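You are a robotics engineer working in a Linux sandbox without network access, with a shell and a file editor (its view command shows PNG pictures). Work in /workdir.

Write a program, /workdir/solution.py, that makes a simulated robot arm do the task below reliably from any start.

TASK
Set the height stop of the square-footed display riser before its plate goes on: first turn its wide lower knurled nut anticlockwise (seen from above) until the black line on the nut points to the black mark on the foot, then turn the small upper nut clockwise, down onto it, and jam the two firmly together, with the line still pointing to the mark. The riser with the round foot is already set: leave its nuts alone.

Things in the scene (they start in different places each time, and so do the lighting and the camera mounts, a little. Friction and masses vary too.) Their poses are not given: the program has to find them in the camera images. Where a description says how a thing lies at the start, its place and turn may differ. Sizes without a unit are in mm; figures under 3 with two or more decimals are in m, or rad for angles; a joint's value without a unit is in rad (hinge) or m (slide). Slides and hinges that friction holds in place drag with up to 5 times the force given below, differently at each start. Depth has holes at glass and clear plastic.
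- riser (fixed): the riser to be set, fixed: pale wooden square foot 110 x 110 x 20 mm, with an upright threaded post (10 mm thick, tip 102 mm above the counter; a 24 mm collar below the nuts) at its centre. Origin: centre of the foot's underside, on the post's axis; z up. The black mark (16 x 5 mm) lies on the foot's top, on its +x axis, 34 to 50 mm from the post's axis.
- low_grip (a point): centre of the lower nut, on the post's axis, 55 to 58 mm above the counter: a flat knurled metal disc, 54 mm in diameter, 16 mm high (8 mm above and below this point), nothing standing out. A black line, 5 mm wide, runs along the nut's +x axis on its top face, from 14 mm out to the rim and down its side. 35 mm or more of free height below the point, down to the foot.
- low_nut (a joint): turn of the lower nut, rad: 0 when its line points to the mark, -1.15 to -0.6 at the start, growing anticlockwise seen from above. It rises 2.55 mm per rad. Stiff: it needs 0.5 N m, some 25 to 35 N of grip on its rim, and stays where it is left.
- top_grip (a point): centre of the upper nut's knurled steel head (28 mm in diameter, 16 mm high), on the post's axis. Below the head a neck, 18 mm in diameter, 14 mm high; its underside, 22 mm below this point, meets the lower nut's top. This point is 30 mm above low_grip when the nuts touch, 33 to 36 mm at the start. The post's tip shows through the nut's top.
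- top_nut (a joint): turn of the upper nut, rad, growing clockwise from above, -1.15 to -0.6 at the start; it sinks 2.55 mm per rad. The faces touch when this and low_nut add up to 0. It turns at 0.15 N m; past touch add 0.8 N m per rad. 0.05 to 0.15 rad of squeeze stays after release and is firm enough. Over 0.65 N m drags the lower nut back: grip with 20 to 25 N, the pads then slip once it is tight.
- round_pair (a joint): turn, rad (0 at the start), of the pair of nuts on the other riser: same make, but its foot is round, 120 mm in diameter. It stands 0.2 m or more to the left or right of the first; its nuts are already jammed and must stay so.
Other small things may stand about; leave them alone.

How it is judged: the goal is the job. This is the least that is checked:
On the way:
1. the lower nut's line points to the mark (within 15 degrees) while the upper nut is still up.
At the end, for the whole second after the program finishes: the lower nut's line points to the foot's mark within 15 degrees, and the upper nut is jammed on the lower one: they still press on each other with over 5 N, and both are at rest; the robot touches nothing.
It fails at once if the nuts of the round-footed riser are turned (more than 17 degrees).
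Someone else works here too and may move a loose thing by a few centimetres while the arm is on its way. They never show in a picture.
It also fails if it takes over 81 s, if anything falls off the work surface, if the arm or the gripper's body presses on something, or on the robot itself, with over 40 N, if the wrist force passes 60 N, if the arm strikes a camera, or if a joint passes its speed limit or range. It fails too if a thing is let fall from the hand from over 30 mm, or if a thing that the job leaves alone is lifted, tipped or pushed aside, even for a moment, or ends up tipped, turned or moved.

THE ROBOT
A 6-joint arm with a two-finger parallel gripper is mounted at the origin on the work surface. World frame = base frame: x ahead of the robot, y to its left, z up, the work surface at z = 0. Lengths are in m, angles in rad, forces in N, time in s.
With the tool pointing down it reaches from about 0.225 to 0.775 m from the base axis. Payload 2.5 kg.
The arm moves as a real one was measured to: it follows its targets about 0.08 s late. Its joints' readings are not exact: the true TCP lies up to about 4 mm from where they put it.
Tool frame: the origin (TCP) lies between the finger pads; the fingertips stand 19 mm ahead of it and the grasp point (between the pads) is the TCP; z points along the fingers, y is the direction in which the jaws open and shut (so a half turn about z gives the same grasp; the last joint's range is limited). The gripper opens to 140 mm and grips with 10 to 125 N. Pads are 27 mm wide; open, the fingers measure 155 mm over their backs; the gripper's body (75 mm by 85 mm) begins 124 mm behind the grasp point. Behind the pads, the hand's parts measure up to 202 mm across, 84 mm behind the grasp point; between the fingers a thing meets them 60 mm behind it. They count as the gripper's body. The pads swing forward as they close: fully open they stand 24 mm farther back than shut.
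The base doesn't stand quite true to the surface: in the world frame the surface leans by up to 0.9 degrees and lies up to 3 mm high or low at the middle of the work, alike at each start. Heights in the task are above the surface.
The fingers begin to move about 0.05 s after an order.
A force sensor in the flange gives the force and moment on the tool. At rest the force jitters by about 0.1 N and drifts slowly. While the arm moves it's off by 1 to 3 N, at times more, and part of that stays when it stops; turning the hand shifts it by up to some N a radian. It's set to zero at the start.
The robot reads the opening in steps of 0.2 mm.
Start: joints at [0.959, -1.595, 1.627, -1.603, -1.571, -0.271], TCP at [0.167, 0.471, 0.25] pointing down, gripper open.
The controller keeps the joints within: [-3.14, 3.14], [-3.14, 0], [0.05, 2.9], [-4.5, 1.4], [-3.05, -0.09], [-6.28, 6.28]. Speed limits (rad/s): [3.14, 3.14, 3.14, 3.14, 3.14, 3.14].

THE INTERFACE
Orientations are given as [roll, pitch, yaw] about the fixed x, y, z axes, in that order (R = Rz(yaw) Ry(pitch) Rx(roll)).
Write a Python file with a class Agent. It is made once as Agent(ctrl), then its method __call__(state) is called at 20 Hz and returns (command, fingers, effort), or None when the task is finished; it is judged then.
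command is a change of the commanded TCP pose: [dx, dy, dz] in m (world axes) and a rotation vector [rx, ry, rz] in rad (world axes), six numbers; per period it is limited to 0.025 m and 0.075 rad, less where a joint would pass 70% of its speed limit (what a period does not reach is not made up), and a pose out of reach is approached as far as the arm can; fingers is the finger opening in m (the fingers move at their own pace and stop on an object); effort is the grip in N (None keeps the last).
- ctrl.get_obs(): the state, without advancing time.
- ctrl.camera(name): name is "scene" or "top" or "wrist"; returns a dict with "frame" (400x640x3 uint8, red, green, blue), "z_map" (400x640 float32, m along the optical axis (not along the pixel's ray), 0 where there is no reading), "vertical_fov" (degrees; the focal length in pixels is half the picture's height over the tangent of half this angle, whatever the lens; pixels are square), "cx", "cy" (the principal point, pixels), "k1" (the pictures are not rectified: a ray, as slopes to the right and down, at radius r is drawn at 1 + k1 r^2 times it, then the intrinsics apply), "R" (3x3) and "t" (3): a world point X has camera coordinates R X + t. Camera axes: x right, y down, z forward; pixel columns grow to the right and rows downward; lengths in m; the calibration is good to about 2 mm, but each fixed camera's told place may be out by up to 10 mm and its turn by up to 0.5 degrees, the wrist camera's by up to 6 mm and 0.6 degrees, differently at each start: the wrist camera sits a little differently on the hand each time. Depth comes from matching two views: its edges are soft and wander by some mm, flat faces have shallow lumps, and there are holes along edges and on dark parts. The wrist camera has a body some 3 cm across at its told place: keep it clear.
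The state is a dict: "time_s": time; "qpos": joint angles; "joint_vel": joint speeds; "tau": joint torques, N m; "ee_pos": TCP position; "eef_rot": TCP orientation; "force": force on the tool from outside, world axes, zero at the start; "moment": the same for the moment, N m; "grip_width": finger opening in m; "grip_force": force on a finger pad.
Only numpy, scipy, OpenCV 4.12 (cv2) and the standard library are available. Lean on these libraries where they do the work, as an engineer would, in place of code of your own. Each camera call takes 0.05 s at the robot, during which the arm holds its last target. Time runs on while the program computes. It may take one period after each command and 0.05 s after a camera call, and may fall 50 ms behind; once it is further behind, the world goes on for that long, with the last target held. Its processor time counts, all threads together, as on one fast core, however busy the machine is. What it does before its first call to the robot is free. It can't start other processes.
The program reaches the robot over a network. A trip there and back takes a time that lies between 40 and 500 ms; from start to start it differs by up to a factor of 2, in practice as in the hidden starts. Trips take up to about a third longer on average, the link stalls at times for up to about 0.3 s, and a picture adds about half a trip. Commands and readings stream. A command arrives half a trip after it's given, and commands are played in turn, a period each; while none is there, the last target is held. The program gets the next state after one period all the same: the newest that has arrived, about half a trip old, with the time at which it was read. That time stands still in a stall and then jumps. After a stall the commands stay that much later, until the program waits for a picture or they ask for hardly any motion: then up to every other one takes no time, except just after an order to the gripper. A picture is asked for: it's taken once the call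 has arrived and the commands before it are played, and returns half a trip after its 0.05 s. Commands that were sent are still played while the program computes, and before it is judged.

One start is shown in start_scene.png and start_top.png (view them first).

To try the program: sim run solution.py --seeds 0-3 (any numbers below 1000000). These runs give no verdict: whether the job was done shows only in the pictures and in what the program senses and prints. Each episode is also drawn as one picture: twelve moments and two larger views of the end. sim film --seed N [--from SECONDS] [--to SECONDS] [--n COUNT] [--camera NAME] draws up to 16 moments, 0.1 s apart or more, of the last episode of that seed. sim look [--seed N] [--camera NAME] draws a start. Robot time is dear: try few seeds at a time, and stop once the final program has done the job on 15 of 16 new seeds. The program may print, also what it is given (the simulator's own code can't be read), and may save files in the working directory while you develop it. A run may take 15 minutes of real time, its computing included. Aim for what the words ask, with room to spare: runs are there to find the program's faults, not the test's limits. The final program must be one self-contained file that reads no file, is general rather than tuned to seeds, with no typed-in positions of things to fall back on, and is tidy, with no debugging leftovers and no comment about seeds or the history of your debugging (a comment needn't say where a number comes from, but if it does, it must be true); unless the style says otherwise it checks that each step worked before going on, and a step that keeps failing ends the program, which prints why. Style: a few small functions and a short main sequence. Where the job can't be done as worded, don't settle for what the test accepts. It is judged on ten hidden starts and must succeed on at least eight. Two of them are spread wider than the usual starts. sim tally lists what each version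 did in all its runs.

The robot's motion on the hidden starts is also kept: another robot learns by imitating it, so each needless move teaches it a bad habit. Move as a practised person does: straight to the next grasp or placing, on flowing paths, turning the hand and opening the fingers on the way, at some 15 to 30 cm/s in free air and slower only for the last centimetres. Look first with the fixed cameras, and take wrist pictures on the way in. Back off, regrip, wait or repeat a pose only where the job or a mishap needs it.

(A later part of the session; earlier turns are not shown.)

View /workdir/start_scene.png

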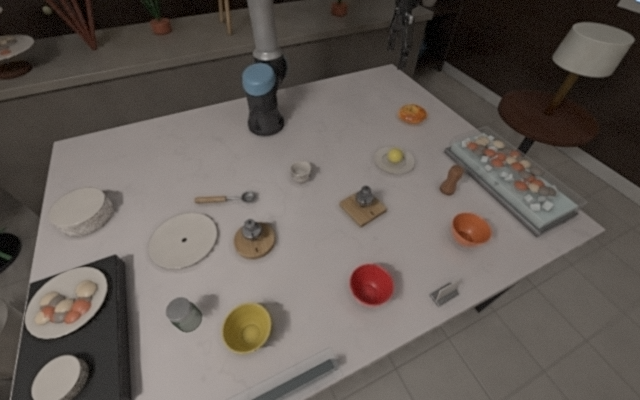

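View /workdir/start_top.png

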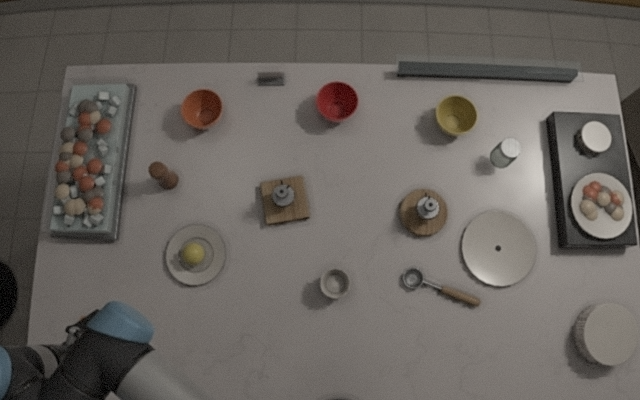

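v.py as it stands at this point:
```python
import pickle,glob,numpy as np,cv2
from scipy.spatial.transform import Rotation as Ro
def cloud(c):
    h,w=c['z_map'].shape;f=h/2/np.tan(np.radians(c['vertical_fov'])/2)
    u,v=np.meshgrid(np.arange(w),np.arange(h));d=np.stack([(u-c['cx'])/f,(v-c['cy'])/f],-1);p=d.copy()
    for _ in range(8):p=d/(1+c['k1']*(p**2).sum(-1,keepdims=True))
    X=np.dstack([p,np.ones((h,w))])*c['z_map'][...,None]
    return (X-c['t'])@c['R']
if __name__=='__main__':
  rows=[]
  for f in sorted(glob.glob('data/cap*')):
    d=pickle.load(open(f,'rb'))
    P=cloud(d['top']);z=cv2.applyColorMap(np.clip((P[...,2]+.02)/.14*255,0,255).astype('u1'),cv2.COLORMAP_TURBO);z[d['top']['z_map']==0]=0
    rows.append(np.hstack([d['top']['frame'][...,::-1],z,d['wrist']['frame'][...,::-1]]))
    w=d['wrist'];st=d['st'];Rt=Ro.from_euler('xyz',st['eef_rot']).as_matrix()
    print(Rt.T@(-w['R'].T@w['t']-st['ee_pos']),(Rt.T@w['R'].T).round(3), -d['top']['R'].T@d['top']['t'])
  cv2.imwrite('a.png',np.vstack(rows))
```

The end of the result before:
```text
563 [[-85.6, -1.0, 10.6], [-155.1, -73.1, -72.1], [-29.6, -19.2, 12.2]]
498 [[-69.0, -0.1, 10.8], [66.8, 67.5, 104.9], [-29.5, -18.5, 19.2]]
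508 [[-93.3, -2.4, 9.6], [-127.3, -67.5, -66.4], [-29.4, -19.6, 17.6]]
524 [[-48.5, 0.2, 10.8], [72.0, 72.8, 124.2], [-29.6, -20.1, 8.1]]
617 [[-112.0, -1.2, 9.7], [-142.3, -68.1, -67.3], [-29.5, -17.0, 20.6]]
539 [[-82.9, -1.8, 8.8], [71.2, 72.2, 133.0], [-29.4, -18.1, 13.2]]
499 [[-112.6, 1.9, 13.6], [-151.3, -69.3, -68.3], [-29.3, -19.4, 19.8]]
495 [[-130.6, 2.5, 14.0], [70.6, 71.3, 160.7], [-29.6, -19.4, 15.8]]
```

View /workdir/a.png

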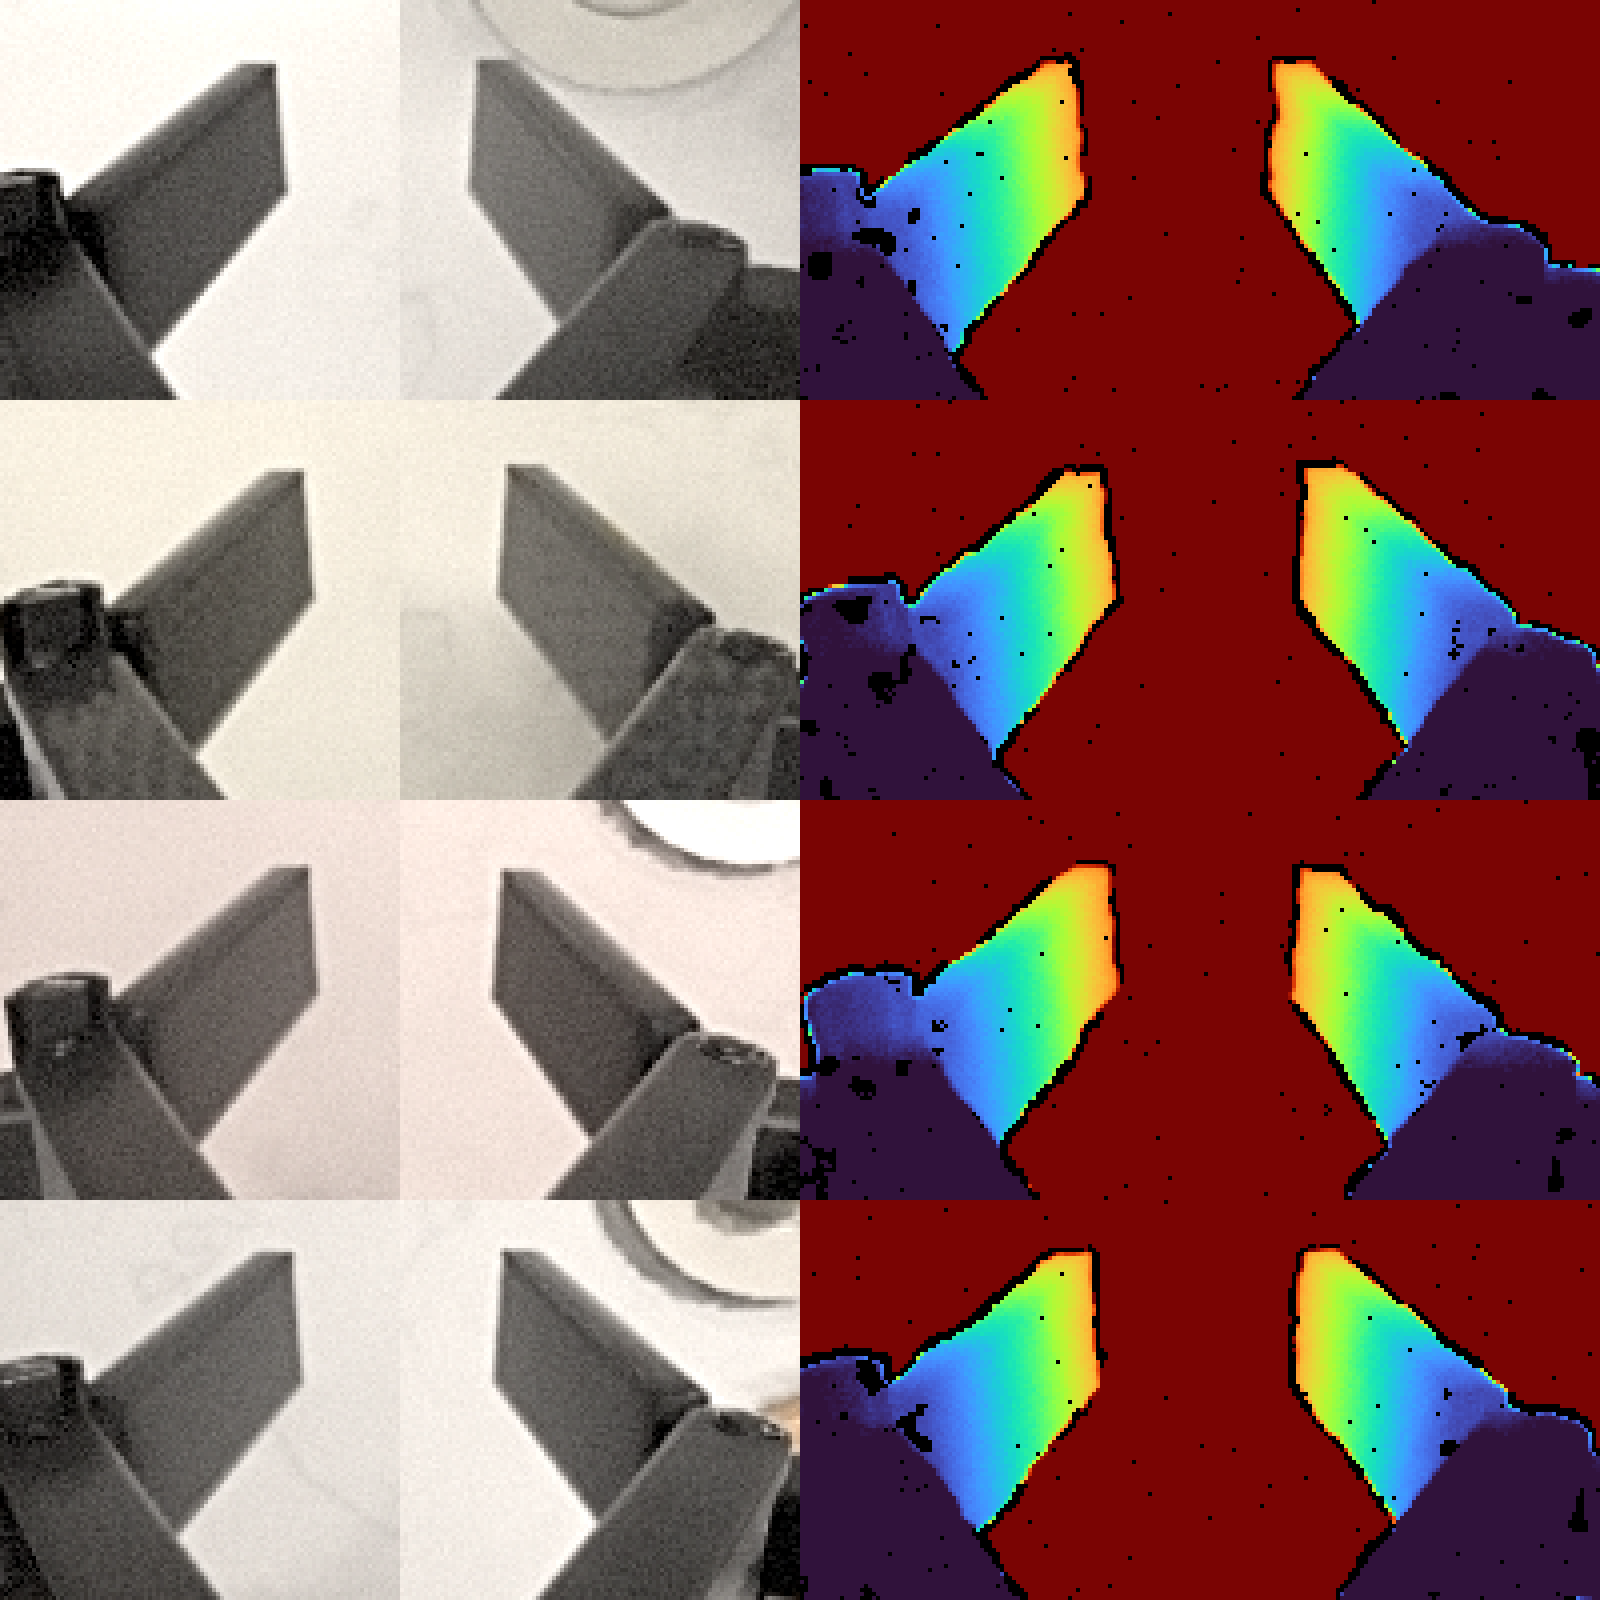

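```bash
cd /workdir; cat > coarse.py <<'E'
import cv2, numpy as np
from scipy import ndimage
from scipy.spatial.transform import Rotation
FOOT_HALF, FOOT_TOP, ROUND_FOOT_R = 0.055, 0.020, 0.060
def intrinsics(shot):
    f = shot["frame"].shape[0] / 2 / np.tan(np.radians(shot["vertical_fov"]) / 2)
    return np.array([[f, 0, shot["cx"]], [0, f, shot["cy"]], [0, 0, 1]]), np.array([shot["k1"], 0, 0, 0])
def point_cloud(shot, step=1):
    depth=shot['z_map'][::step,::step]
    v,u=np.nonzero(depth)
    rays=cv2.undistortPoints(np.c_[u,v].astype(float)[:,None]*step,*intrinsics(shot))[:,0]
    return (np.c_[rays,np.ones(len(rays))]*depth[v,u,None]-shot['t'])@shot['R']
def brightness(shot,pts):
    px=cv2.projectPoints(pts.reshape(-1,3),cv2.Rodrigues(shot['R'])[0],shot['t'],*intrinsics(shot))[0][:,0]
    return ndimage.map_coordinates(shot['frame'].mean(2),px.T[::-1],order=1).reshape(pts.shape[:-1])
def fit_plane(pts):
    pts=pts[np.abs(pts[:,2])<.04][::7]
    A=np.c_[pts[:,:2],np.ones(len(pts))];pl=np.array([0,0,np.median(pts[:,2])])
    for tol in(.015,.008,.004,.003):
        m=np.abs(A@pl-pts[:,2])<tol;pl=np.linalg.lstsq(A[m],pts[m,2])[0]
    return pl
def find(shot,verbose=False):
    pts=point_cloud(shot);pts=pts[(np.hypot(*pts[:,:2].T)<.85)&(pts[:,2]>-.05)]
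    pl=fit_plane(pts);h=pts[:,2]-pts[:,:2]@pl[:2]-pl[2]
    tall=pts[(h>.075)&(h<.115),:2];cell=((tall+.85)/.008).astype(int)
    g=np.zeros((215,215),bool);g[tuple(cell.T)]=1
    lab,n=ndimage.label(g,np.ones((3,3)));lab=lab[tuple(cell.T)]
    best=(1,)
    for i in range(1,n+1):
        b=tall[lab==i]
        if len(b)<15 or np.ptp(b,axis=0).max()>.06:continue
        c=b.mean(0);d=pts[:,:2]-c;r=np.hypot(*d.T);m=(r>.04)&(r<.08);z=(d[m,0]+1j*d[m,1])
        yaws=np.radians(np.arange(0,90,2));w=z*np.exp(-1j*yaws[:,None])
        on=np.abs(h[m]-.02)<.009
        sq=((np.maximum(abs(w.real),abs(w.imag))<.055)!=on).mean(1);ro=((r[m]<.06)!=on).mean()
        if verbose:print(c.round(3),len(b),sq.min().round(3),ro.round(3))
        if sq.min()<min(ro,best[0]):best=(sq.min(),c,yaws[sq.argmin()])
    _,c,yaw=best;o=np.r_[c,c@pl[:2]+pl[2]]
    a=yaw+np.arange(4)[:,None]*np.pi/2+np.linspace(-.3,.3,13)
    rr=np.linspace(.039,.048,4)
    P=o+np.stack([np.cos(a)[...,None]*rr,np.sin(a)[...,None]*rr,np.full((4,13,4),.02)],-1)
    B=brightness(shot,P).mean(2);con=1-B[:,3:-3].min(1)/np.minimum(B[:,:3].max(1),B[:,-3:].max(1))
    if verbose:print('->',o.round(4),pl.round(4),yaw,con.round(2))
    return o,(yaw+con.argmax()*np.pi/2+np.pi)%(2*np.pi)-np.pi
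E
cat > t.py <<'E'
from coarse import *
import pickle,glob,time
for f in sorted(glob.glob('data/cap*')):
    d=pickle.load(open(f,'rb'))
    for n in('top','scene'):
        t=time.time();print(n,find(d[n],1),time.time()-t)
E
python3 t.py
cp coarse.py cap2.py; cat >> cap2.py <<'E'
import pickle,time
class Agent:
    def __init__(s,c):s.c=c;s.g=s.main()
    def __call__(s,st):s.st=st;return next(s.g,None)
    def main(s):
        top=s.c.camera('top');o,m=find(top)
        d=np.r_[o+[0,0,.14]-s.st['ee_pos'],0,0,m-.45-s.st['eef_rot'][2]]
        t=np.linspace(0,1,56);u=t**3*(10-15*t+6*t*t)
        for k in np.diff(u):yield d*k,.085,30
        w=s.c.camera('wrist');st=s.c.get_obs()
        print(o,m,st['ee_pos'],st['eef_rot'],st['grip_width'],st['force'],st['moment'])
        pickle.dump(dict(top=top,wrist=w,st=st,o=o,m=m),open('/workdir/data/hov_%d.pkl'%int(time.time()*1000),'wb'))
E
```

```text
[0.514 0.191] 156 0.079 0.157
[ 0.531 -0.604] 18 0.509 0.486
[ 0.662 -0.38 ] 342 0.421 0.39
[ 0.643 -0.072] 153 0.132 0.067
[0.672 0.487] 250 0.465 0.437
-> [ 0.5143  0.191  -0.003 ] [ 0.0046  0.0044 -0.0062] 0.8028514559173916 [ 0.48 -0.    0.05  0.02]
top (array([ 0.51434442,  0.19104436, -0.0030332 ]), np.float64(0.8028514559173914)) 0.12301063537597656
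[0.53  0.176] 69 0.141 0.207
[ 0.54  -0.615] 15 0.503 0.498
[ 0.659 -0.084] 103 0.163 0.088
[ 0.681 -0.393] 411 0.485 0.453
[0.691 0.473] 142 0.439 0.401
-> [ 0.5304  0.1765 -0.0046] [ 0.0074  0.0006 -0.0087] 0.8377580409572782 [ 0.2   0.45  0.01 -0.01]
scene (array([ 0.53044191,  0.17645195, -0.00462265]), np.float64(2.408554367752175)) 0.07712650299072266
[ 0.528 -0.615] 15 0.483 0.473
[ 0.533 -0.247] 131 0.077 0.15
[0.597 0.171] 130 0.138 0.055
[0.659 0.424] 266 0.457 0.43
[ 0.706 -0.384] 288 0.488 0.444
-> [ 0.533  -0.2468  0.0043] [ 0.0023 -0.0027  0.0024] 0.9773843811168246 [0.03 0.01 0.02 0.27]
top (array([ 0.53304892, -0.24678246,  0.00431045]), np.float64(-0.5934119456780724)) 0.08354735374450684
[ 0.535 -0.247] 103 0.118 0.177
[0.595 0.167] 72 0.167 0.132
[ 0.713 -0.386] 451 0.474 0.478
-> [ 0.5348 -0.2471  0.0096] [0.0021 0.0032 0.0093] 1.0471975511965976 [ 0.01 -0.07 -0.01  0.19]
scene (array([ 0.53482103, -0.24714717,  0.00962272]), np.float64(-0.5235987755982983)) 0.05976104736328125
[ 0.501 -0.194] 148 0.053 0.111
[0.509 0.208] 151 0.134 0.034
[ 0.539 -0.614] 39 0.48 0.46
[0.69  0.424] 247 0.5 0.47
[ 0.713 -0.426] 255 0.46 0.434
-> [ 0.5009 -0.1936  0.0044] [ 0.0066 -0.0003  0.001 ] 1.2915436464758039 [0.01 0.09 0.05 0.53]
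top (array([ 0.50092535, -0.19355507,  0.00435367]), np.float64(-0.2792526803190931)) 0.08707165718078613
[ 0.493 -0.191] 96 0.118 0.196
[0.502 0.206] 66 0.198 0.162
[ 0.529 -0.609] 19 0.517 0.498
[0.687 0.424] 193 0.382 0.398
[ 0.712 -0.425] 474 0.395 0.398
-> [ 0.4928 -0.191  -0.0015] [ 0.0037  0.0038 -0.0026] 1.2217304763960306 [0.01 0.06 0.01 0.32]
scene (array([ 0.49277005, -0.19095204, -0.00147508]), np.float64(-0.3490658503988655)) 0.0669867992401123
[ 0.055 -0.004] 75 0.404 0.365
[ 0.391 -0.177] 141 0.13 0.055
[0.429 0.191] 164 0.046 0.139
[0.644 0.446] 245 0.445 0.405
[ 0.705 -0.452] 179 0.461 0.431
-> [0.4285 0.1915 0.0045] [ 0.0024 -0.0091  0.0052] 1.53588974175501 [ 0.02 -0.15 -0.06  0.52]
top (array([0.42851447, 0.19147297, 0.00450813]), np.float64(-0.034906585039886195)) 0.08986949920654297
[ 0.398 -0.172] 80 0.191 0.147
[0.431 0.196] 65 0.131 0.207
[ 0.537 -0.615] 22 0.498 0.488
[ 0.71  -0.447] 240 0.411 0.415
-> [ 0.4305  0.1963 -0.0055] [ 0.007  -0.0057 -0.0074] 0.0 [ 0.23 -0.08  0.   -0.05]
scene (array([ 0.43051622,  0.19632781, -0.00553743]), np.float64(0.0)) 0.06010270118713379
```

```bash
cd /workdir; sim run cap2.py --seeds 4-7; cat > v3.py <<'E'
from v import *
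rows=[]
for f in sorted(glob.glob('data/hov*')):
    d=pickle.load(open(f,'rb'));w=d['wrist'];P=cloud(w)
    z=cv2.applyColorMap(np.clip((P[...,2]+.01)/.17*255,0,255).astype('u1'),cv2.COLORMAP_TURBO);z[w['z_map']==0]=0
    im=w['frame'][...,::-1];s=np.s_[110:310,200:440]
    rows.append(np.hstack([im,cv2.resize(np.hstack([cv2.convertScaleAbs(im[s],alpha=1.5),z[s]]),None,fx=2,fy=2,interpolation=cv2.INTER_CUBIC)]))
cv2.imwrite('a.png',np.vstack(rows))
E
python3 v3.py
```

View /workdir/a.png

```text
seed 4: ran (4.91 s)
  peaks (forces smoothed over 0.04 s; joint_speed as a share of its limit): {'wrist_N': 2.39, 'joint_speed': 0.43}
  printed:
    [ 0.57430983 -0.23794142 -0.00855218] -0.3839724354387535 [ 0.5606015  -0.21407824  0.1354306 ] [ 3.14158418e+00  1.88373417e-05 -8.33976000e-01] 0.08510000000000001 [4.12735711 6.85122704 0.36668349] [ 0.21853646 -0.10741945 -0.0889234 ]
seed 5: ran (4.99 s)
  peaks (forces smoothed over 0.04 s; joint_speed as a share of its limit): {'wrist_N': 3.93, 'joint_speed': 0.25}
  printed:
    [ 0.5056553   0.09758329 -0.00332164] -0.48869219055841207 [0.50565649 0.09757144 0.13666684] [ 3.14156565e+00  1.81437491e-05 -9.38688000e-01] 0.08510000000000001 [ 4.09586817 -4.28680132 -0.74572284] [-0.2882881  -0.25279287 -0.22933803]
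seed 6: ran (4.87 s, 0.06 s of it while the program computed)
  peaks (forces smoothed over 0.04 s; joint_speed as a share of its limit): {'wrist_N': 3.73, 'joint_speed': 0.4}
  printed:
    [ 0.5974994  -0.18052811  0.00561405] 0.34906585039886595 [ 0.59053911 -0.1700151   0.14726393] [-3.14157414e+00  5.33253551e-05 -1.00919999e-01] 0.08510000000000001 [ 2.94853801 -5.44162928 -0.16109741] [-0.15741675 -0.08093009  0.20956586]
seed 7: ran (4.92 s)
  peaks (forces smoothed over 0.04 s; joint_speed as a share of its limit): {'wrist_N': 3.28, 'joint_speed': 0.27}
  printed:
    [ 0.58989415  0.14281576 -0.00128781] -0.5235987755982983 [0.58989009 0.14280606 0.13869122] [ 3.14156364e+00  1.47135176e-05 -9.73476000e-01] 0.08510000000000001 [-3.04444171 -4.20740382 -0.13066134] [-0.10665285  0.08570237 -0.06692007]
seed 4 drawn, picture: /workdir/pics/film_8_4.png
seed 5 drawn, picture: /workdir/pics/film_8_5.png
seed 6 drawn, picture: /workdir/pics/film_8_6.png
seed 7 drawn, picture: /workdir/pics/film_8_7.png
4 run
```

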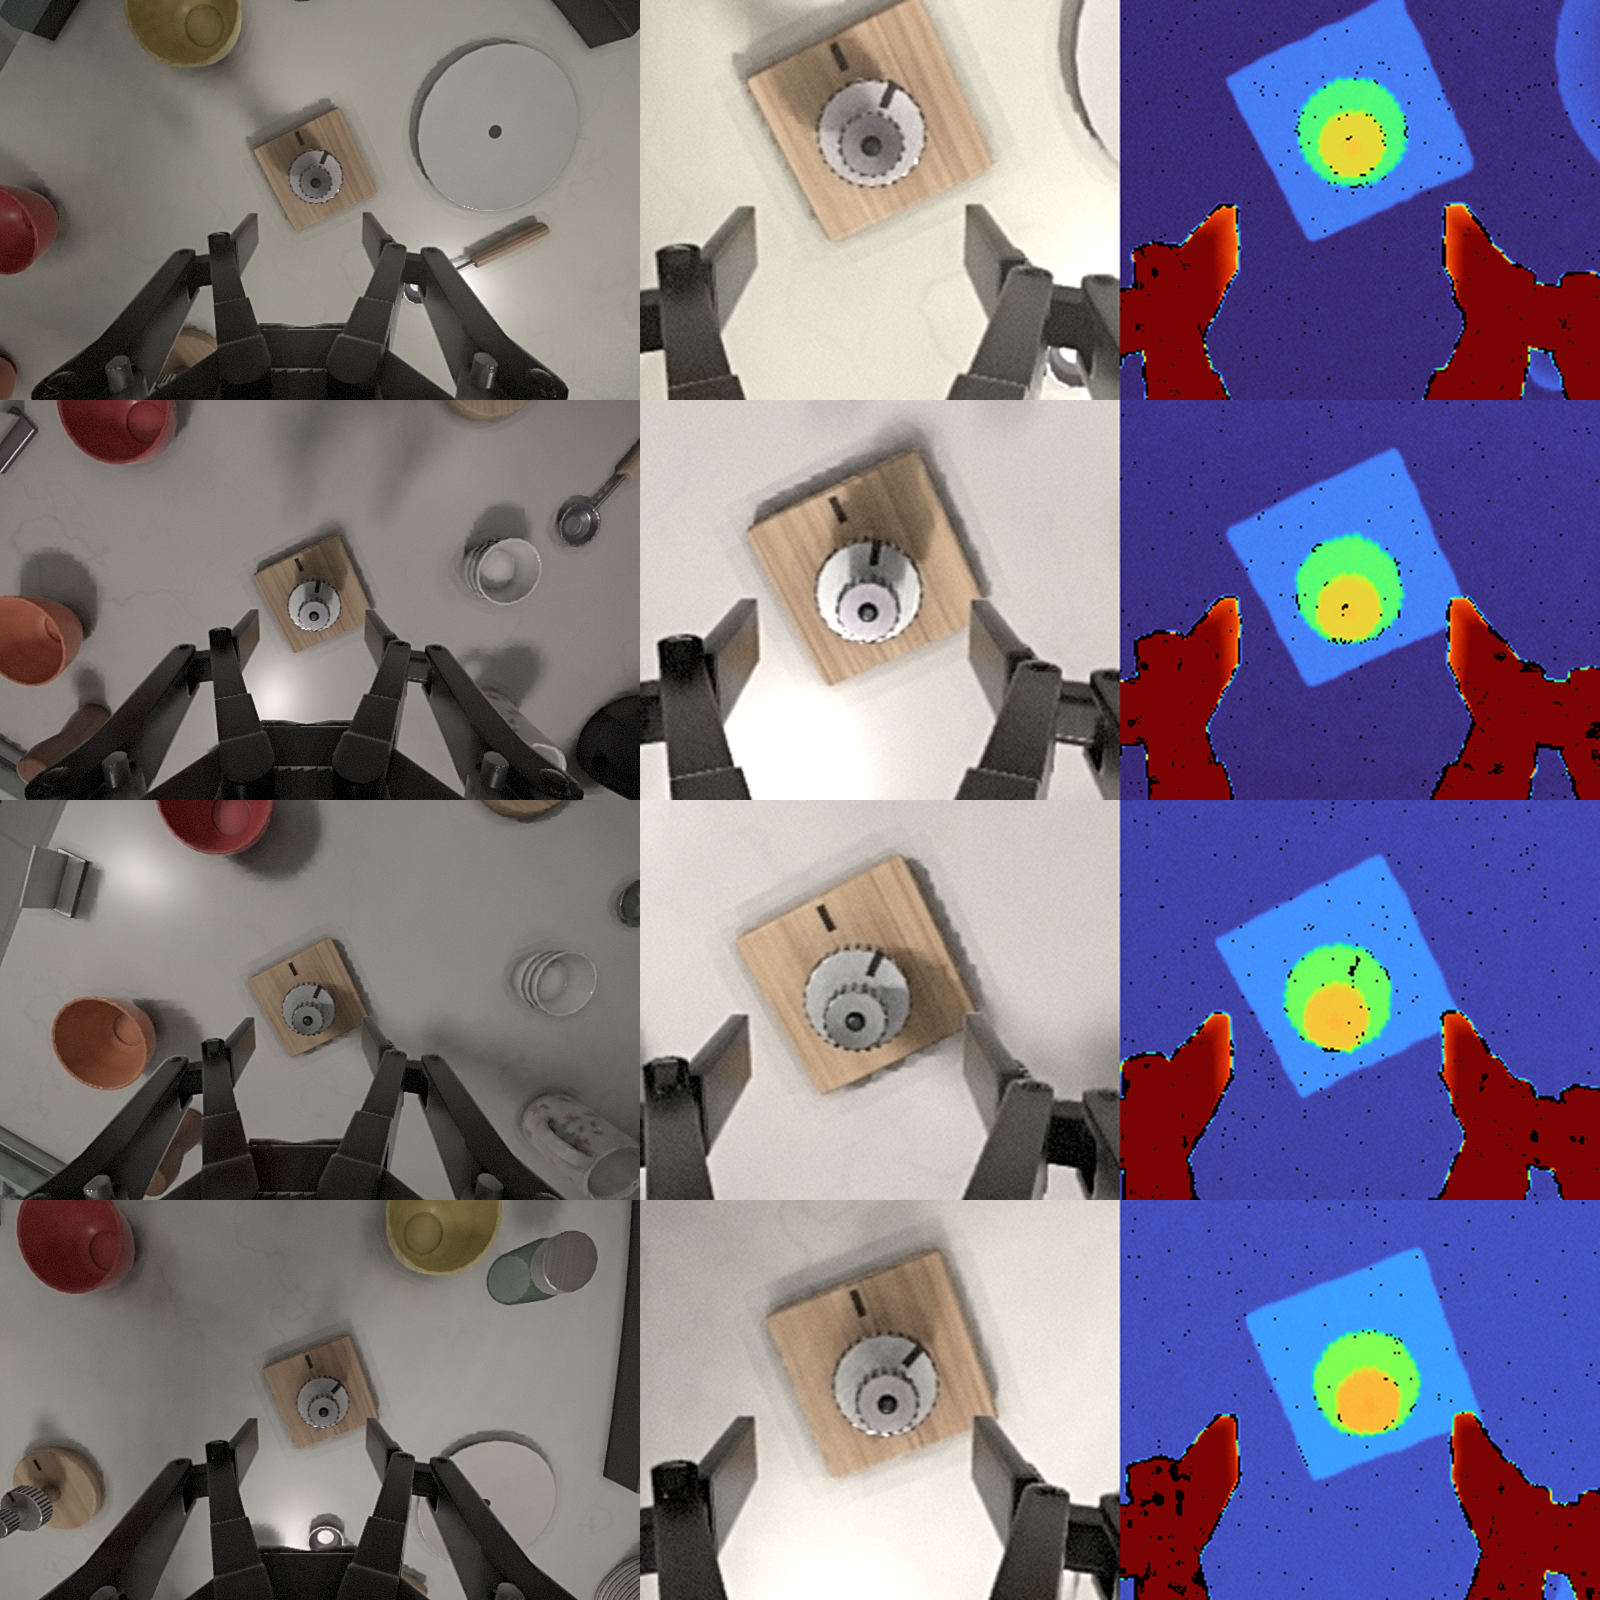

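```bash
cd /workdir; cat > t2.py <<'E'
from coarse import *
import pickle,glob,time
out=[]
for f in sorted(glob.glob('data/hov*')):
    d=pickle.load(open(f,'rb'));w=d['wrist'];st=d['st'];Rt=Rotation.from_euler('xyz',st['eef_rot']).as_matrix()
    P=point_cloud(w);T=(P-st['ee_pos'])@Rt*1000
    print('cam',(Rt.T@(-w['R'].T@w['t']-st['ee_pos'])).round(4))
    row=[]
    for s in(-1,1):
        m=(abs(T[:,0])<30)&(abs(T[:,1]*s-45)<18)&(T[:,2]>-30)&(T[:,2]<30);Q=T[m]
        for a,b,c0 in((0,1,45*s),(0,2,0)):
            im=np.full((400,400,3),255,'u1')
            for q in Q:cv2.circle(im,(int(200+q[a]*6),int(200+(q[b]-c0)*6)),1,(0,0,int(np.clip(q[2]*5+150,0,255))),-1)
            im[200]=im[:,200]=128;row.append(im)
        print(len(Q),np.percentile(Q,[3,50,97],axis=0).T.round(1).tolist())
    out.append(np.hstack(row))
    pl=fit_plane(P[np.hypot(*(P[:,:2]-d['o'][:2]).T)<.2]);h=P[:,2]-P[:,:2]@pl[:2]-pl[2];r=np.hypot(*(P[:,:2]-d['o'][:2]).T)
    print('plane',pl.round(4))
    for lo,hi,rr in((.014,.026,.1),(.058,.072,.05),(.09,.11,.04)):
        m=(h>lo)&(h<hi)&(r<rr);z=np.median(h[m]);m&=abs(h-z)<.003
        xy=(P[m,:2]*1000).astype('f4')
        hull=cv2.convexHull(xy);M=cv2.moments(hull)
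        print(round(z*1000,2),np.round([M['m10']/M['m00'],M['m01']/M['m00']],1),xy.mean(0).round(1),np.round(np.sqrt(M['m00']/np.pi),1),np.round(np.hstack(cv2.minAreaRect(xy)),1))
cv2.imwrite('a.png',np.vstack(out))
E
python3 t2.py
```

View /workdir/a.png

```text
cam [ 0.0738  0.0056 -0.2048]
638 [[-13.5, 5.6, 14.3], [-50.7, -41.2, -40.7], [-29.1, -11.2, 21.5]]
529 [[-13.5, 7.3, 15.0], [43.4, 44.2, 52.4], [-28.9, -11.1, 16.6]]
plane [-0.0015 -0.0031 -0.0036]
19.88 [ 572.9 -236.2] [ 582.5 -247.5] 69.4 [ 570.6 -224.6  137.7  139.9   67.5]
63.56 [ 579.2 -243.9] [ 582.6 -247.8] 26.2 [ 579.4 -243.8   51.6   51.9   41.9]
97.5 [ 579.2 -243.4] [ 579.4 -243.7] 13.6 [ 579.4 -243.7   27.2   26.8   72.7]
cam [ 0.0739  0.0057 -0.2049]
577 [[-12.6, 9.3, 17.9], [-46.2, -39.7, -38.9], [-28.6, -12.1, 17.7]]
540 [[-13.0, 9.3, 17.7], [44.8, 45.8, 54.6], [-28.7, -9.6, 20.8]]
plane [ 0.0018 -0.0091 -0.0023]
19.9 [498.7  99.3] [510.   84.8] 71.2 [495.7 110.6 148.8 142.1  62.4]
64.25 [504.9  90.8] [509.5  84.1] 26.3 [505.1  91.3  51.9  52.9  51.4]
97.59 [504.5  91.4] [505.   90.7] 13.9 [504.5  91.1  27.4  27.7  31.4]
cam [ 0.0739  0.0057 -0.2049]
569 [[-14.5, 3.5, 12.5], [-49.4, -42.6, -42.0], [-29.0, -13.3, 17.9]]
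475 [[-15.3, 5.8, 13.4], [42.0, 42.8, 54.2], [-29.1, -12.8, 16.2]]
plane [-0.0023 -0.0049  0.0039]
19.9 [590.  146.7] [595.6 136.2] 65.4 [591.1 151.6 134.3 117.   60.9]
63.63 [591.2 142.2] [595.2 135.2] 26.5 [591.6 141.7  52.3  51.4  24.6]
98.21 [591.3 142.7] [591.6 142. ] 13.6 [591.4 142.7  26.3  27.7  34.9]
cam [ 0.0739  0.0055 -0.2049]
538 [[-16.4, 3.9, 12.8], [-48.0, -39.7, -39.1], [-29.3, -14.3, 13.8]]
479 [[-18.1, 4.8, 13.3], [45.0, 45.8, 53.0], [-28.7, -13.6, 16.0]]
plane [-0.003  -0.0036  0.0062]
19.95 [ 585.5 -181.2] [ 603.5 -183.7] 70.3 [ 595.6 -185.5  145.9  141.9   79.2]
63.27 [ 596.4 -184.1] [ 604.9 -184.1] 26.5 [ 597.  -184.    51.7   53.3    1.9]
98.68 [ 596.3 -184. ] [ 597.  -184.1] 13.8 [ 596.4 -183.8   26.5   27.5   83.9]
```

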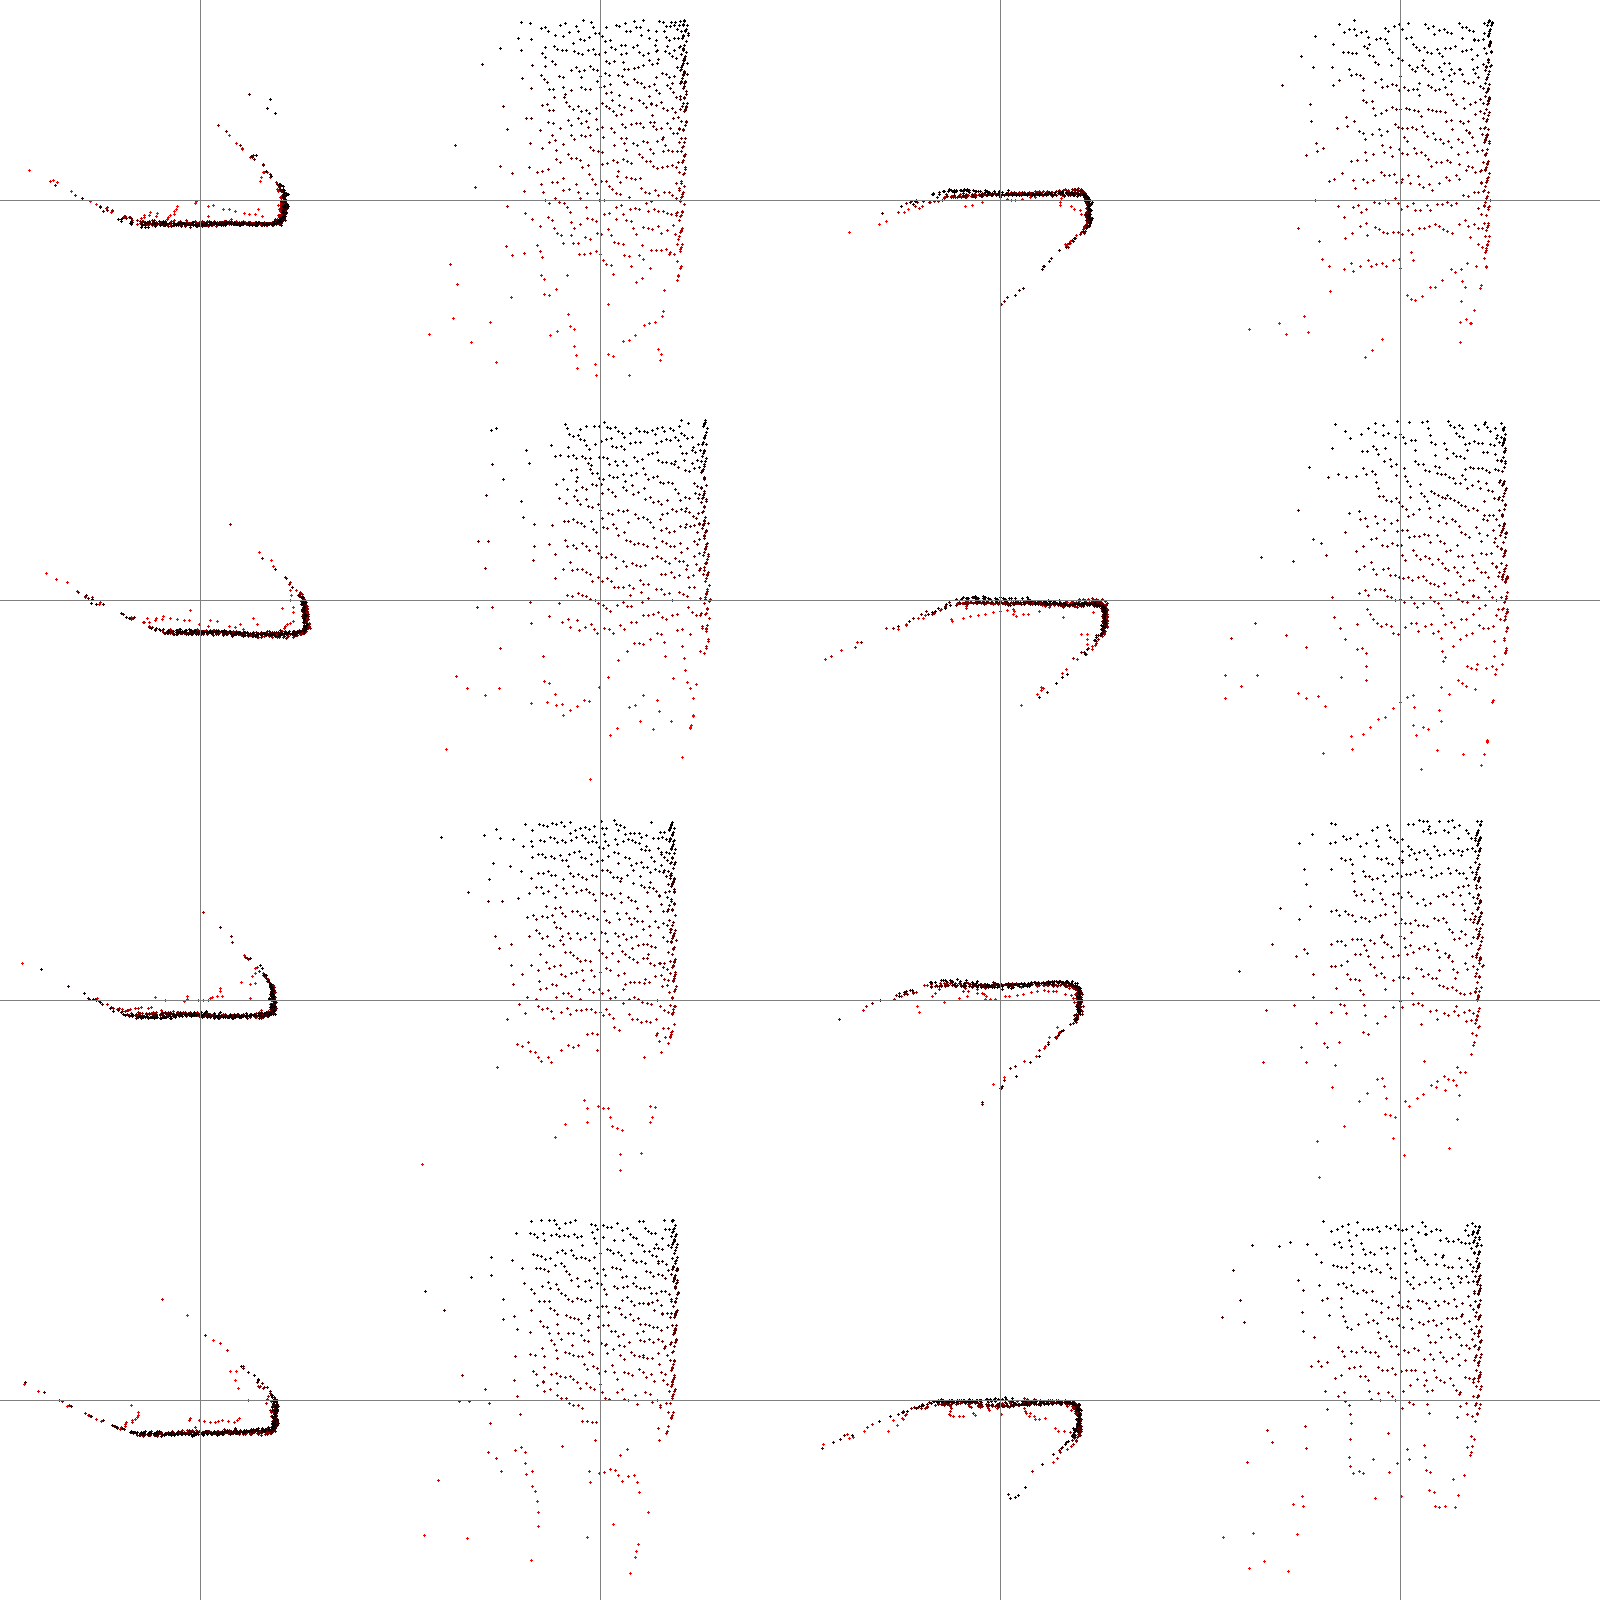

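```bash
cd /workdir; cat > solution.py <<'E'
"""Set the square-footed riser: turn its lower nut to the mark, then jam the upper nut on it."""
from typing import NamedTuple

import cv2
import numpy as np
from scipy import ndimage
from scipy.spatial.transform import Rotation

# The riser (m, rad). Heights are above the counter; the nuts' are for the finished setting.
FOOT_HALF, ROUND_FOOT_RADIUS, FOOT_TOP = 0.055, 0.060, 0.020
LOW_DIAMETER, LOW_TOP = 0.054, 0.066
HEAD_DIAMETER, HEAD_TOP = 0.028, 0.096
PITCH = 0.00255
MARK_RADII = np.linspace(0.038, 0.047, 5)
LINE_RADII = np.linspace(0.017, 0.024, 5)

# The hand and its motion.
PERIOD = 0.05
PAD_HALF_WIDTH = 0.0135
LOOK_HEIGHT, LOOK_OPENING = 0.140, 0.085
LOW_GRIP_HEIGHT, HEAD_GRIP_HEIGHT = 0.060, 0.096
LOW_EFFORT, HEAD_EFFORT = 40.0, 23.0
LINE_TOLERANCE = np.radians(4)
TRIES = 3


class Failure(Exception):
    """A step could not be done."""


class Riser(NamedTuple):
    origin: np.ndarray  # where the post's axis meets the counter
    mark: float  # world heading of the foot's mark
    to_mark: float  # anticlockwise turn that takes the line to the mark
    head_top: float  # height of the upper nut's top face


# ---------------------------------------------------------------- seeing

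def wrap(angle):
    return (angle + np.pi) % (2 * np.pi) - np.pi


def lens(shot):
    """Camera matrix and distortion as OpenCV takes them."""
    f = shot["frame"].shape[0] / 2 / np.tan(np.radians(shot["vertical_fov"]) / 2)
    matrix = np.array([[f, 0, shot["cx"]], [0, f, shot["cy"]], [0, 0, 1]])
    return matrix, np.array([shot["k1"], 0, 0, 0])


def point_cloud(shot, window=np.s_[:, :]):
    """World points of the pixels in the window that have a depth."""
    wanted = np.zeros(shot["z_map"].shape, bool)
    wanted[window] = True
    v, u = np.nonzero(wanted & (shot["z_map"] > 0))
    rays = cv2.undistortPoints(np.c_[u, v].astype(float)[:, None], *lens(shot))[:, 0]
    return (np.c_[rays, np.ones(len(rays))] * shot["z_map"][v, u, None] - shot["t"]) @ shot["R"]


def counter_heights(points):
    """Each point's height above the plane of the counter."""
    basis = np.c_[points[:, :2], np.ones(len(points))]
    low = np.flatnonzero(np.abs(points[:, 2]) < 0.04)[::7]
    plane = np.array([0, 0, np.median(points[low, 2])])
    for tolerance in (0.012, 0.008, 0.004, 0.003):
        flat = low[np.abs(basis[low] @ plane - points[low, 2]) < tolerance]
        plane = np.linalg.lstsq(basis[flat], points[flat, 2], rcond=None)[0]
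    return points[:, 2] - basis @ plane


def darkest_stripe(shot, centre, radii, headings):
    """Heading and contrast (0..1) of the darkest radial stripe on the level face about centre."""
    spots = (radii + 1j * np.array([[-0.0055], [-0.001], [0.001], [0.0055]]))
    spots = spots * np.exp(1j * headings)[:, None, None]
    world = centre + np.stack([spots.real, spots.imag, np.zeros(spots.shape)], -1).reshape(-1, 3)
    pixels = cv2.projectPoints(world, cv2.Rodrigues(shot["R"])[0], shot["t"], *lens(shot))[0]
    grey = cv2.cvtColor(shot["frame"], cv2.COLOR_RGB2GRAY).astype(float) + 1
    seen = ndimage.map_coordinates(grey, pixels[:, 0].T[::-1], order=1, mode="nearest")
    seen = seen.reshape(spots.shape)
    contrast = np.mean(1 - seen[:, 1:3].mean(1) / seen[:, ::3].min(1), axis=1)
    best = contrast.argmax()
    offsets = wrap(headings - headings[best])
    weights = np.maximum(contrast - contrast[best] / 2, 1e-9) * (np.abs(offsets) < 0.3)
    return wrap(headings[best] + np.average(offsets, weights=weights)), contrast[best]


def post_tops(points, heights):
    """The xy centres of the small things that are about as tall as a riser."""
    tall = points[(heights > 0.075) & (heights < 0.115), :2]
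    cells = tuple(((tall - points[:, :2].min(0)) / 0.008).astype(int).T)
    grid = np.zeros((np.ptp(points[:, :2], axis=0) / 0.008).astype(int) + 1, bool)
    grid[cells] = True
    labels, count = ndimage.label(grid, np.ones((3, 3)))
    blobs = [tall[labels[cells] == i + 1] for i in range(count)]
    return [b.mean(0) for b in blobs if len(b) >= 15 and np.ptp(b, axis=0).max() < 0.06]


def match_foot(points, heights, centre):
    """Shares of the points about centre that belie a square and a round foot; the square's yaw."""
    spots = (points[:, :2] - centre) @ [1, 1j]
    ring = (np.abs(spots) > 0.04) & (np.abs(spots) < 0.08)
    on_foot = np.abs(heights[ring] - FOOT_TOP) < 0.009
    yaws = np.radians(np.arange(0, 90, 2))
    turned = spots[ring] * np.exp(-1j * yaws[:, None])
    square = np.mean((np.maximum(abs(turned.real), abs(turned.imag)) < FOOT_HALF) != on_foot, 1)
    disc = np.mean((np.abs(spots[ring]) < ROUND_FOOT_RADIUS) != on_foot)
    return square.min(), disc, yaws[square.argmin()]


def find_riser(shot):
    """Rough origin and mark heading of the square-footed riser in a fixed camera, or None."""
    points = point_cloud(shot)
    points = points[(np.hypot(*points[:, :2].T) < 0.85) & (points[:, 2] > -0.05)]
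    heights = counter_heights(points)
    matches = [(*match_foot(points, heights, c), c) for c in post_tops(points, heights)]
    squares = [m for m in matches if m[0] < min(m[1], 0.25)]
    if not squares:
        return None
    _, _, yaw, centre = min(squares, key=lambda m: m[0])
    nearest = np.hypot(*(points[:, :2] - centre).T).argmin()
    origin = np.r_[centre, points[nearest, 2] - heights[nearest]]
    sides = (yaw + np.arange(4)[:, None] * np.pi / 2 + np.linspace(-0.15, 0.15, 11)).ravel()
    return origin, darkest_stripe(shot, origin + [0, 0, FOOT_TOP], MARK_RADII, sides)[0]


def hand_axes(yaw):
    """Tool axes in the world for a hand that points down."""
    return Rotation.from_euler("xyz", [np.pi, 0, yaw]).as_matrix()


def camera_error(shot, pose, opening):
    """Tool-frame shift of the pads, as the wrist camera sees them, from where they really are."""
    tool = (point_cloud(shot, np.s_[::1, 200:440]) - pose[:3]) @ hand_axes(pose[3])
    tool = tool[(np.abs(tool[:, 0]) < 0.03) & (np.abs(tool[:, 2] + 0.015) < 0.015)]
    shifts = []
    for side in (-1, 1):
        pad = tool[np.abs(side * tool[:, 1] - opening / 2 - 0.003) < 0.015]
        if len(pad) < 50:
            raise Failure("the wrist camera does not show both pads")
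        edge = np.percentile(pad[:, 0], 88)
        face = np.median(pad[np.abs(edge - pad[:, 0] - 0.011) < 0.007, 1])
        shifts.append([edge - PAD_HALF_WIDTH, face, 0])
    return np.mean(shifts, axis=0)


def measure_riser(shot, guess, reach):
    """The riser in a wrist picture, its post within reach of guess; None if it is not clear."""
    points = point_cloud(shot, np.s_[40:360, 160:480])
    heights = counter_heights(points)
    distance = np.hypot(*(points[:, :2] - guess[:2]).T)
    head = (distance < HEAD_DIAMETER / 2 + reach) & (np.abs(heights - HEAD_TOP) < 0.008)
    if head.sum() < 200:
        return None
    head_top = np.median(heights[head])
    head &= np.abs(heights - head_top) < 0.003
    outline = cv2.moments(cv2.convexHull((points[head, :2] * 1000).astype(np.float32)))
    centre = np.array([outline["m10"], outline["m01"]]) / outline["m00"] / 1000
    origin = np.r_[centre, np.median(points[head, 2]) - head_top]
    around = np.radians(np.arange(0, 360, 1.0))
    mark, mark_contrast = darkest_stripe(shot, origin + [0, 0, FOOT_TOP], MARK_RADII, around)
    near_mark = mark + np.radians(np.arange(-90, 40, 1.0))
    line, line_contrast = darkest_stripe(shot, origin + [0, 0, LOW_TOP - 0.001], LINE_RADII, near_mark)
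    print('meas', origin.round(4), round(head_top,4), np.round([mark, wrap(mark-line), mark_contrast, line_contrast, np.sqrt(outline['m00']/np.pi)],3))
    if min(mark_contrast, line_contrast) < 0.2:
        return None
    return Riser(origin, mark, wrap(mark - line), head_top)


# ---------------------------------------------------------------- moving

def progress(seconds, ramp=0.4):
    """Share of a move done after each period: eased in and out, at least `seconds` at top speed."""
    cruise, ease = max(1, int(np.ceil(seconds / PERIOD))), round(ramp / PERIOD)
    speed = np.convolve(np.ones(cruise), np.hanning(ease + 2)[1:-1])
    return np.cumsum(speed) / speed.sum()


class Agent:
    """Runs `job`, a generator of commands. Poses are [x, y, z, yaw] with the hand pointing down."""

    def __init__(self, ctrl):
        self.ctrl = ctrl
        self.state = ctrl.get_obs()
        self.pose = np.r_[self.state["ee_pos"], self.state["eef_rot"][2]]
        self.opening, self.effort = LOOK_OPENING, LOW_EFFORT
        self.free_force = np.zeros(3)
        self.camera_shift = None
        self.commands = self.job()

    def __call__(self, state):
        self.state = state
        try:
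            return next(self.commands, None)
        except Failure as why:
            print("Stopped:", why)
            return None

    def step(self, change):
        self.pose = self.pose + change
        return np.r_[change[:3], 0, 0, change[3]], self.opening, self.effort

    def move(self, point, yaw, speed, ramp=0.4):
        """Go through free air; a descent is made late and a climb early, so the path arches."""
        start, way = self.pose, np.r_[point, yaw] - self.pose
        for s in progress(max(np.linalg.norm(way[:3]) / speed, abs(way[3]) / 1.2), ramp):
            across = s + 0.5 * s * (1 - s) * (way[2] < 0) * 0
            yield self.step(start + way * [across, across, s, s] - self.pose)

    def give_way(self):
        """This period's small shift that relieves the force between the hand and the fixed post."""
        force = self.state["force"] - self.free_force
        excess = force - np.clip(force, -2, 2)
        return np.r_[np.clip(excess * 1e-5, -0.0003, 0.0003), 0]

    def look(self, guess, reach):
        shot = self.ctrl.camera("wrist")
        if self.camera_shift is None:
            self.camera_shift = camera_error(shot, self.pose, self.opening)
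            print('shift', self.camera_shift)
        shift = hand_axes(self.pose[3]) @ self.camera_shift
        return measure_riser({**shot, "t": shot["t"] + shot["R"] @ shift}, guess, reach)

    def grip(self, diameter, effort):
        self.free_force = self.state["force"]
        self.opening, self.effort = 0.0, effort
        for _ in range(20):
            yield self.step(self.give_way())

    def turn(self, angle, rate):
        for part in np.diff(progress(abs(angle) / rate, 0.25), prepend=0) * angle:
            yield self.step(self.give_way() + [0, 0, PITCH * part, part])

    def wait(self, n):
        for _ in range(n):
            yield self.step(np.zeros(4))

    def job(self):
        origin, mark = find_riser(self.ctrl.camera("top"))
        yield from self.move(origin + [0, 0, LOOK_HEIGHT], mark - 0.45, 0.3, 0.6)
        riser = self.look(origin, 0.025)
        self.opening = 0.07
        yield from self.move(riser.origin + [0, 0, LOW_GRIP_HEIGHT], self.pose[3], 0.15)
        yield from self.wait(5)
        yield from self.grip(LOW_DIAMETER, LOW_EFFORT)
        yield from self.turn(riser.to_mark, 0.8)
        yield from self.wait(3)
        self.look(riser.origin, 0.005)
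        self.opening = 0.066
        yield from self.wait(10)
        yield from self.move(np.r_[self.pose[:2], riser.origin[2] + HEAD_GRIP_HEIGHT], self.pose[3], 0.15)
        yield from self.wait(5)
        yield from self.grip(HEAD_DIAMETER, HEAD_EFFORT)
        yield from self.turn(-((riser.head_top - HEAD_TOP) / PITCH + 0.55), 0.6)
        yield from self.wait(5)
        self.opening = 0.06
        yield from self.wait(10)
        yield from self.move(riser.origin + [0, 0, LOOK_HEIGHT], self.pose[3], 0.15)
        self.look(riser.origin, 0.005)
E
cat > tail.py <<'E'

import pickle as _p, time as _t
_A=Agent
class _C:
    def __init__(s,c,log):s.c=c;s.log=log
    def get_obs(s):return s.c.get_obs()
    def camera(s,n):
        r=s.c.camera(n);s.log['shots'].append((n,r,s.a.pose.copy(),s.a.opening,s.c.get_obs()));return r
class Agent(_A):
    def __init__(s,c):
        s.log=dict(shots=[],rows=[]);w=_C(c,s.log);w.a=s;super().__init__(w)
    def __call__(s,st):
        r=super().__call__(st);s.log['rows'].append((st,s.pose.copy(),s.opening,s.effort))
        if r is None:
            n='/workdir/data/run_%d.pkl'%int(_t.time()*1000);print(n);_p.dump(s.log,open(n,'wb'))
        return r
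E
cat > t3.py <<'E'
from solution import *
import pickle,glob,time
for f in sorted(glob.glob('data/hov*')):
    d=pickle.load(open(f,'rb'));w=d['wrist'];st=d['st']
    t=time.time();print(find_riser(d['top']),time.time()-t);t=time.time()
    print(camera_error(w,np.r_[st['ee_pos'],st['eef_rot'][2]],.085));measure_riser(w,d['o'],.025);print(time.time()-t)
for f in sorted(glob.glob('data/cap*')):
    d=pickle.load(open(f,'rb'));print(find_riser(d['top']),find_riser(d['scene']))
E
python3 t3.py; python3 -c "import matplotlib"
```

```text
(array([ 0.57430983, -0.23794142, -0.00858132]), np.float64(-0.39053868214636367)) 0.12139701843261719
[0.00083564 0.00152634 0.        ]
meas [ 0.5792 -0.2434 -0.0036] 0.0975 [-0.381  0.842  0.531  0.616 13.593]
0.04665517807006836
(array([ 0.5056553 ,  0.09758329, -0.00332914]), np.float64(-0.49265611754249683)) 0.12215185165405273
[0.00390832 0.00309752 0.        ]
meas [ 0.5045  0.0914 -0.0021] 0.0975 [-0.502  0.587  0.541  0.727 13.912]
0.04325461387634277
(array([ 0.58989415,  0.14281576, -0.00129849]), np.float64(-0.45504459864739033)) 0.10489678382873535
[-8.72728633e-04  3.44853108e-05  0.00000000e+00]
meas [0.5913 0.1427 0.0019] 0.0982 [-0.504  0.894  0.696  0.706 13.645]
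0.04204130172729492
(array([ 0.5974994 , -0.18052811,  0.00560114]), np.float64(0.25355755748289033)) 0.11414122581481934
[-0.00070208  0.00303539  0.        ]
meas [ 0.5963 -0.184   0.0051] 0.0987 [ 0.281  1.077  0.628  0.736 13.807]
0.04922747611999512
(array([ 0.51434442,  0.19104436, -0.00303545]), np.float64(0.7998438406125996)) (array([ 0.53044191,  0.17645195, -0.00462909]), np.float64(2.4272832148635715))
(array([ 0.53304892, -0.24678246,  0.00429441]), np.float64(-0.5597710519711878)) (array([ 0.53482103, -0.24714717,  0.0096259 ]), np.float64(-0.5880899263514081))
(array([ 0.50092535, -0.19355507,  0.00433882]), np.float64(-0.3331093186890719)) (array([ 0.49277005, -0.19095204, -0.00147526]), np.float64(-0.31338440665049916))
(array([0.42851447, 0.19147297, 0.00450526]), np.float64(-0.025980445590622736)) (array([ 0.43102521,  0.19616963, -0.00552986]), np.float64(0.017789029542339296))
Traceback (most recent call last):
  File "<string>", line 1, in <module>
    import matplotlib
ModuleNotFoundError: No module named 'matplotlib'
```

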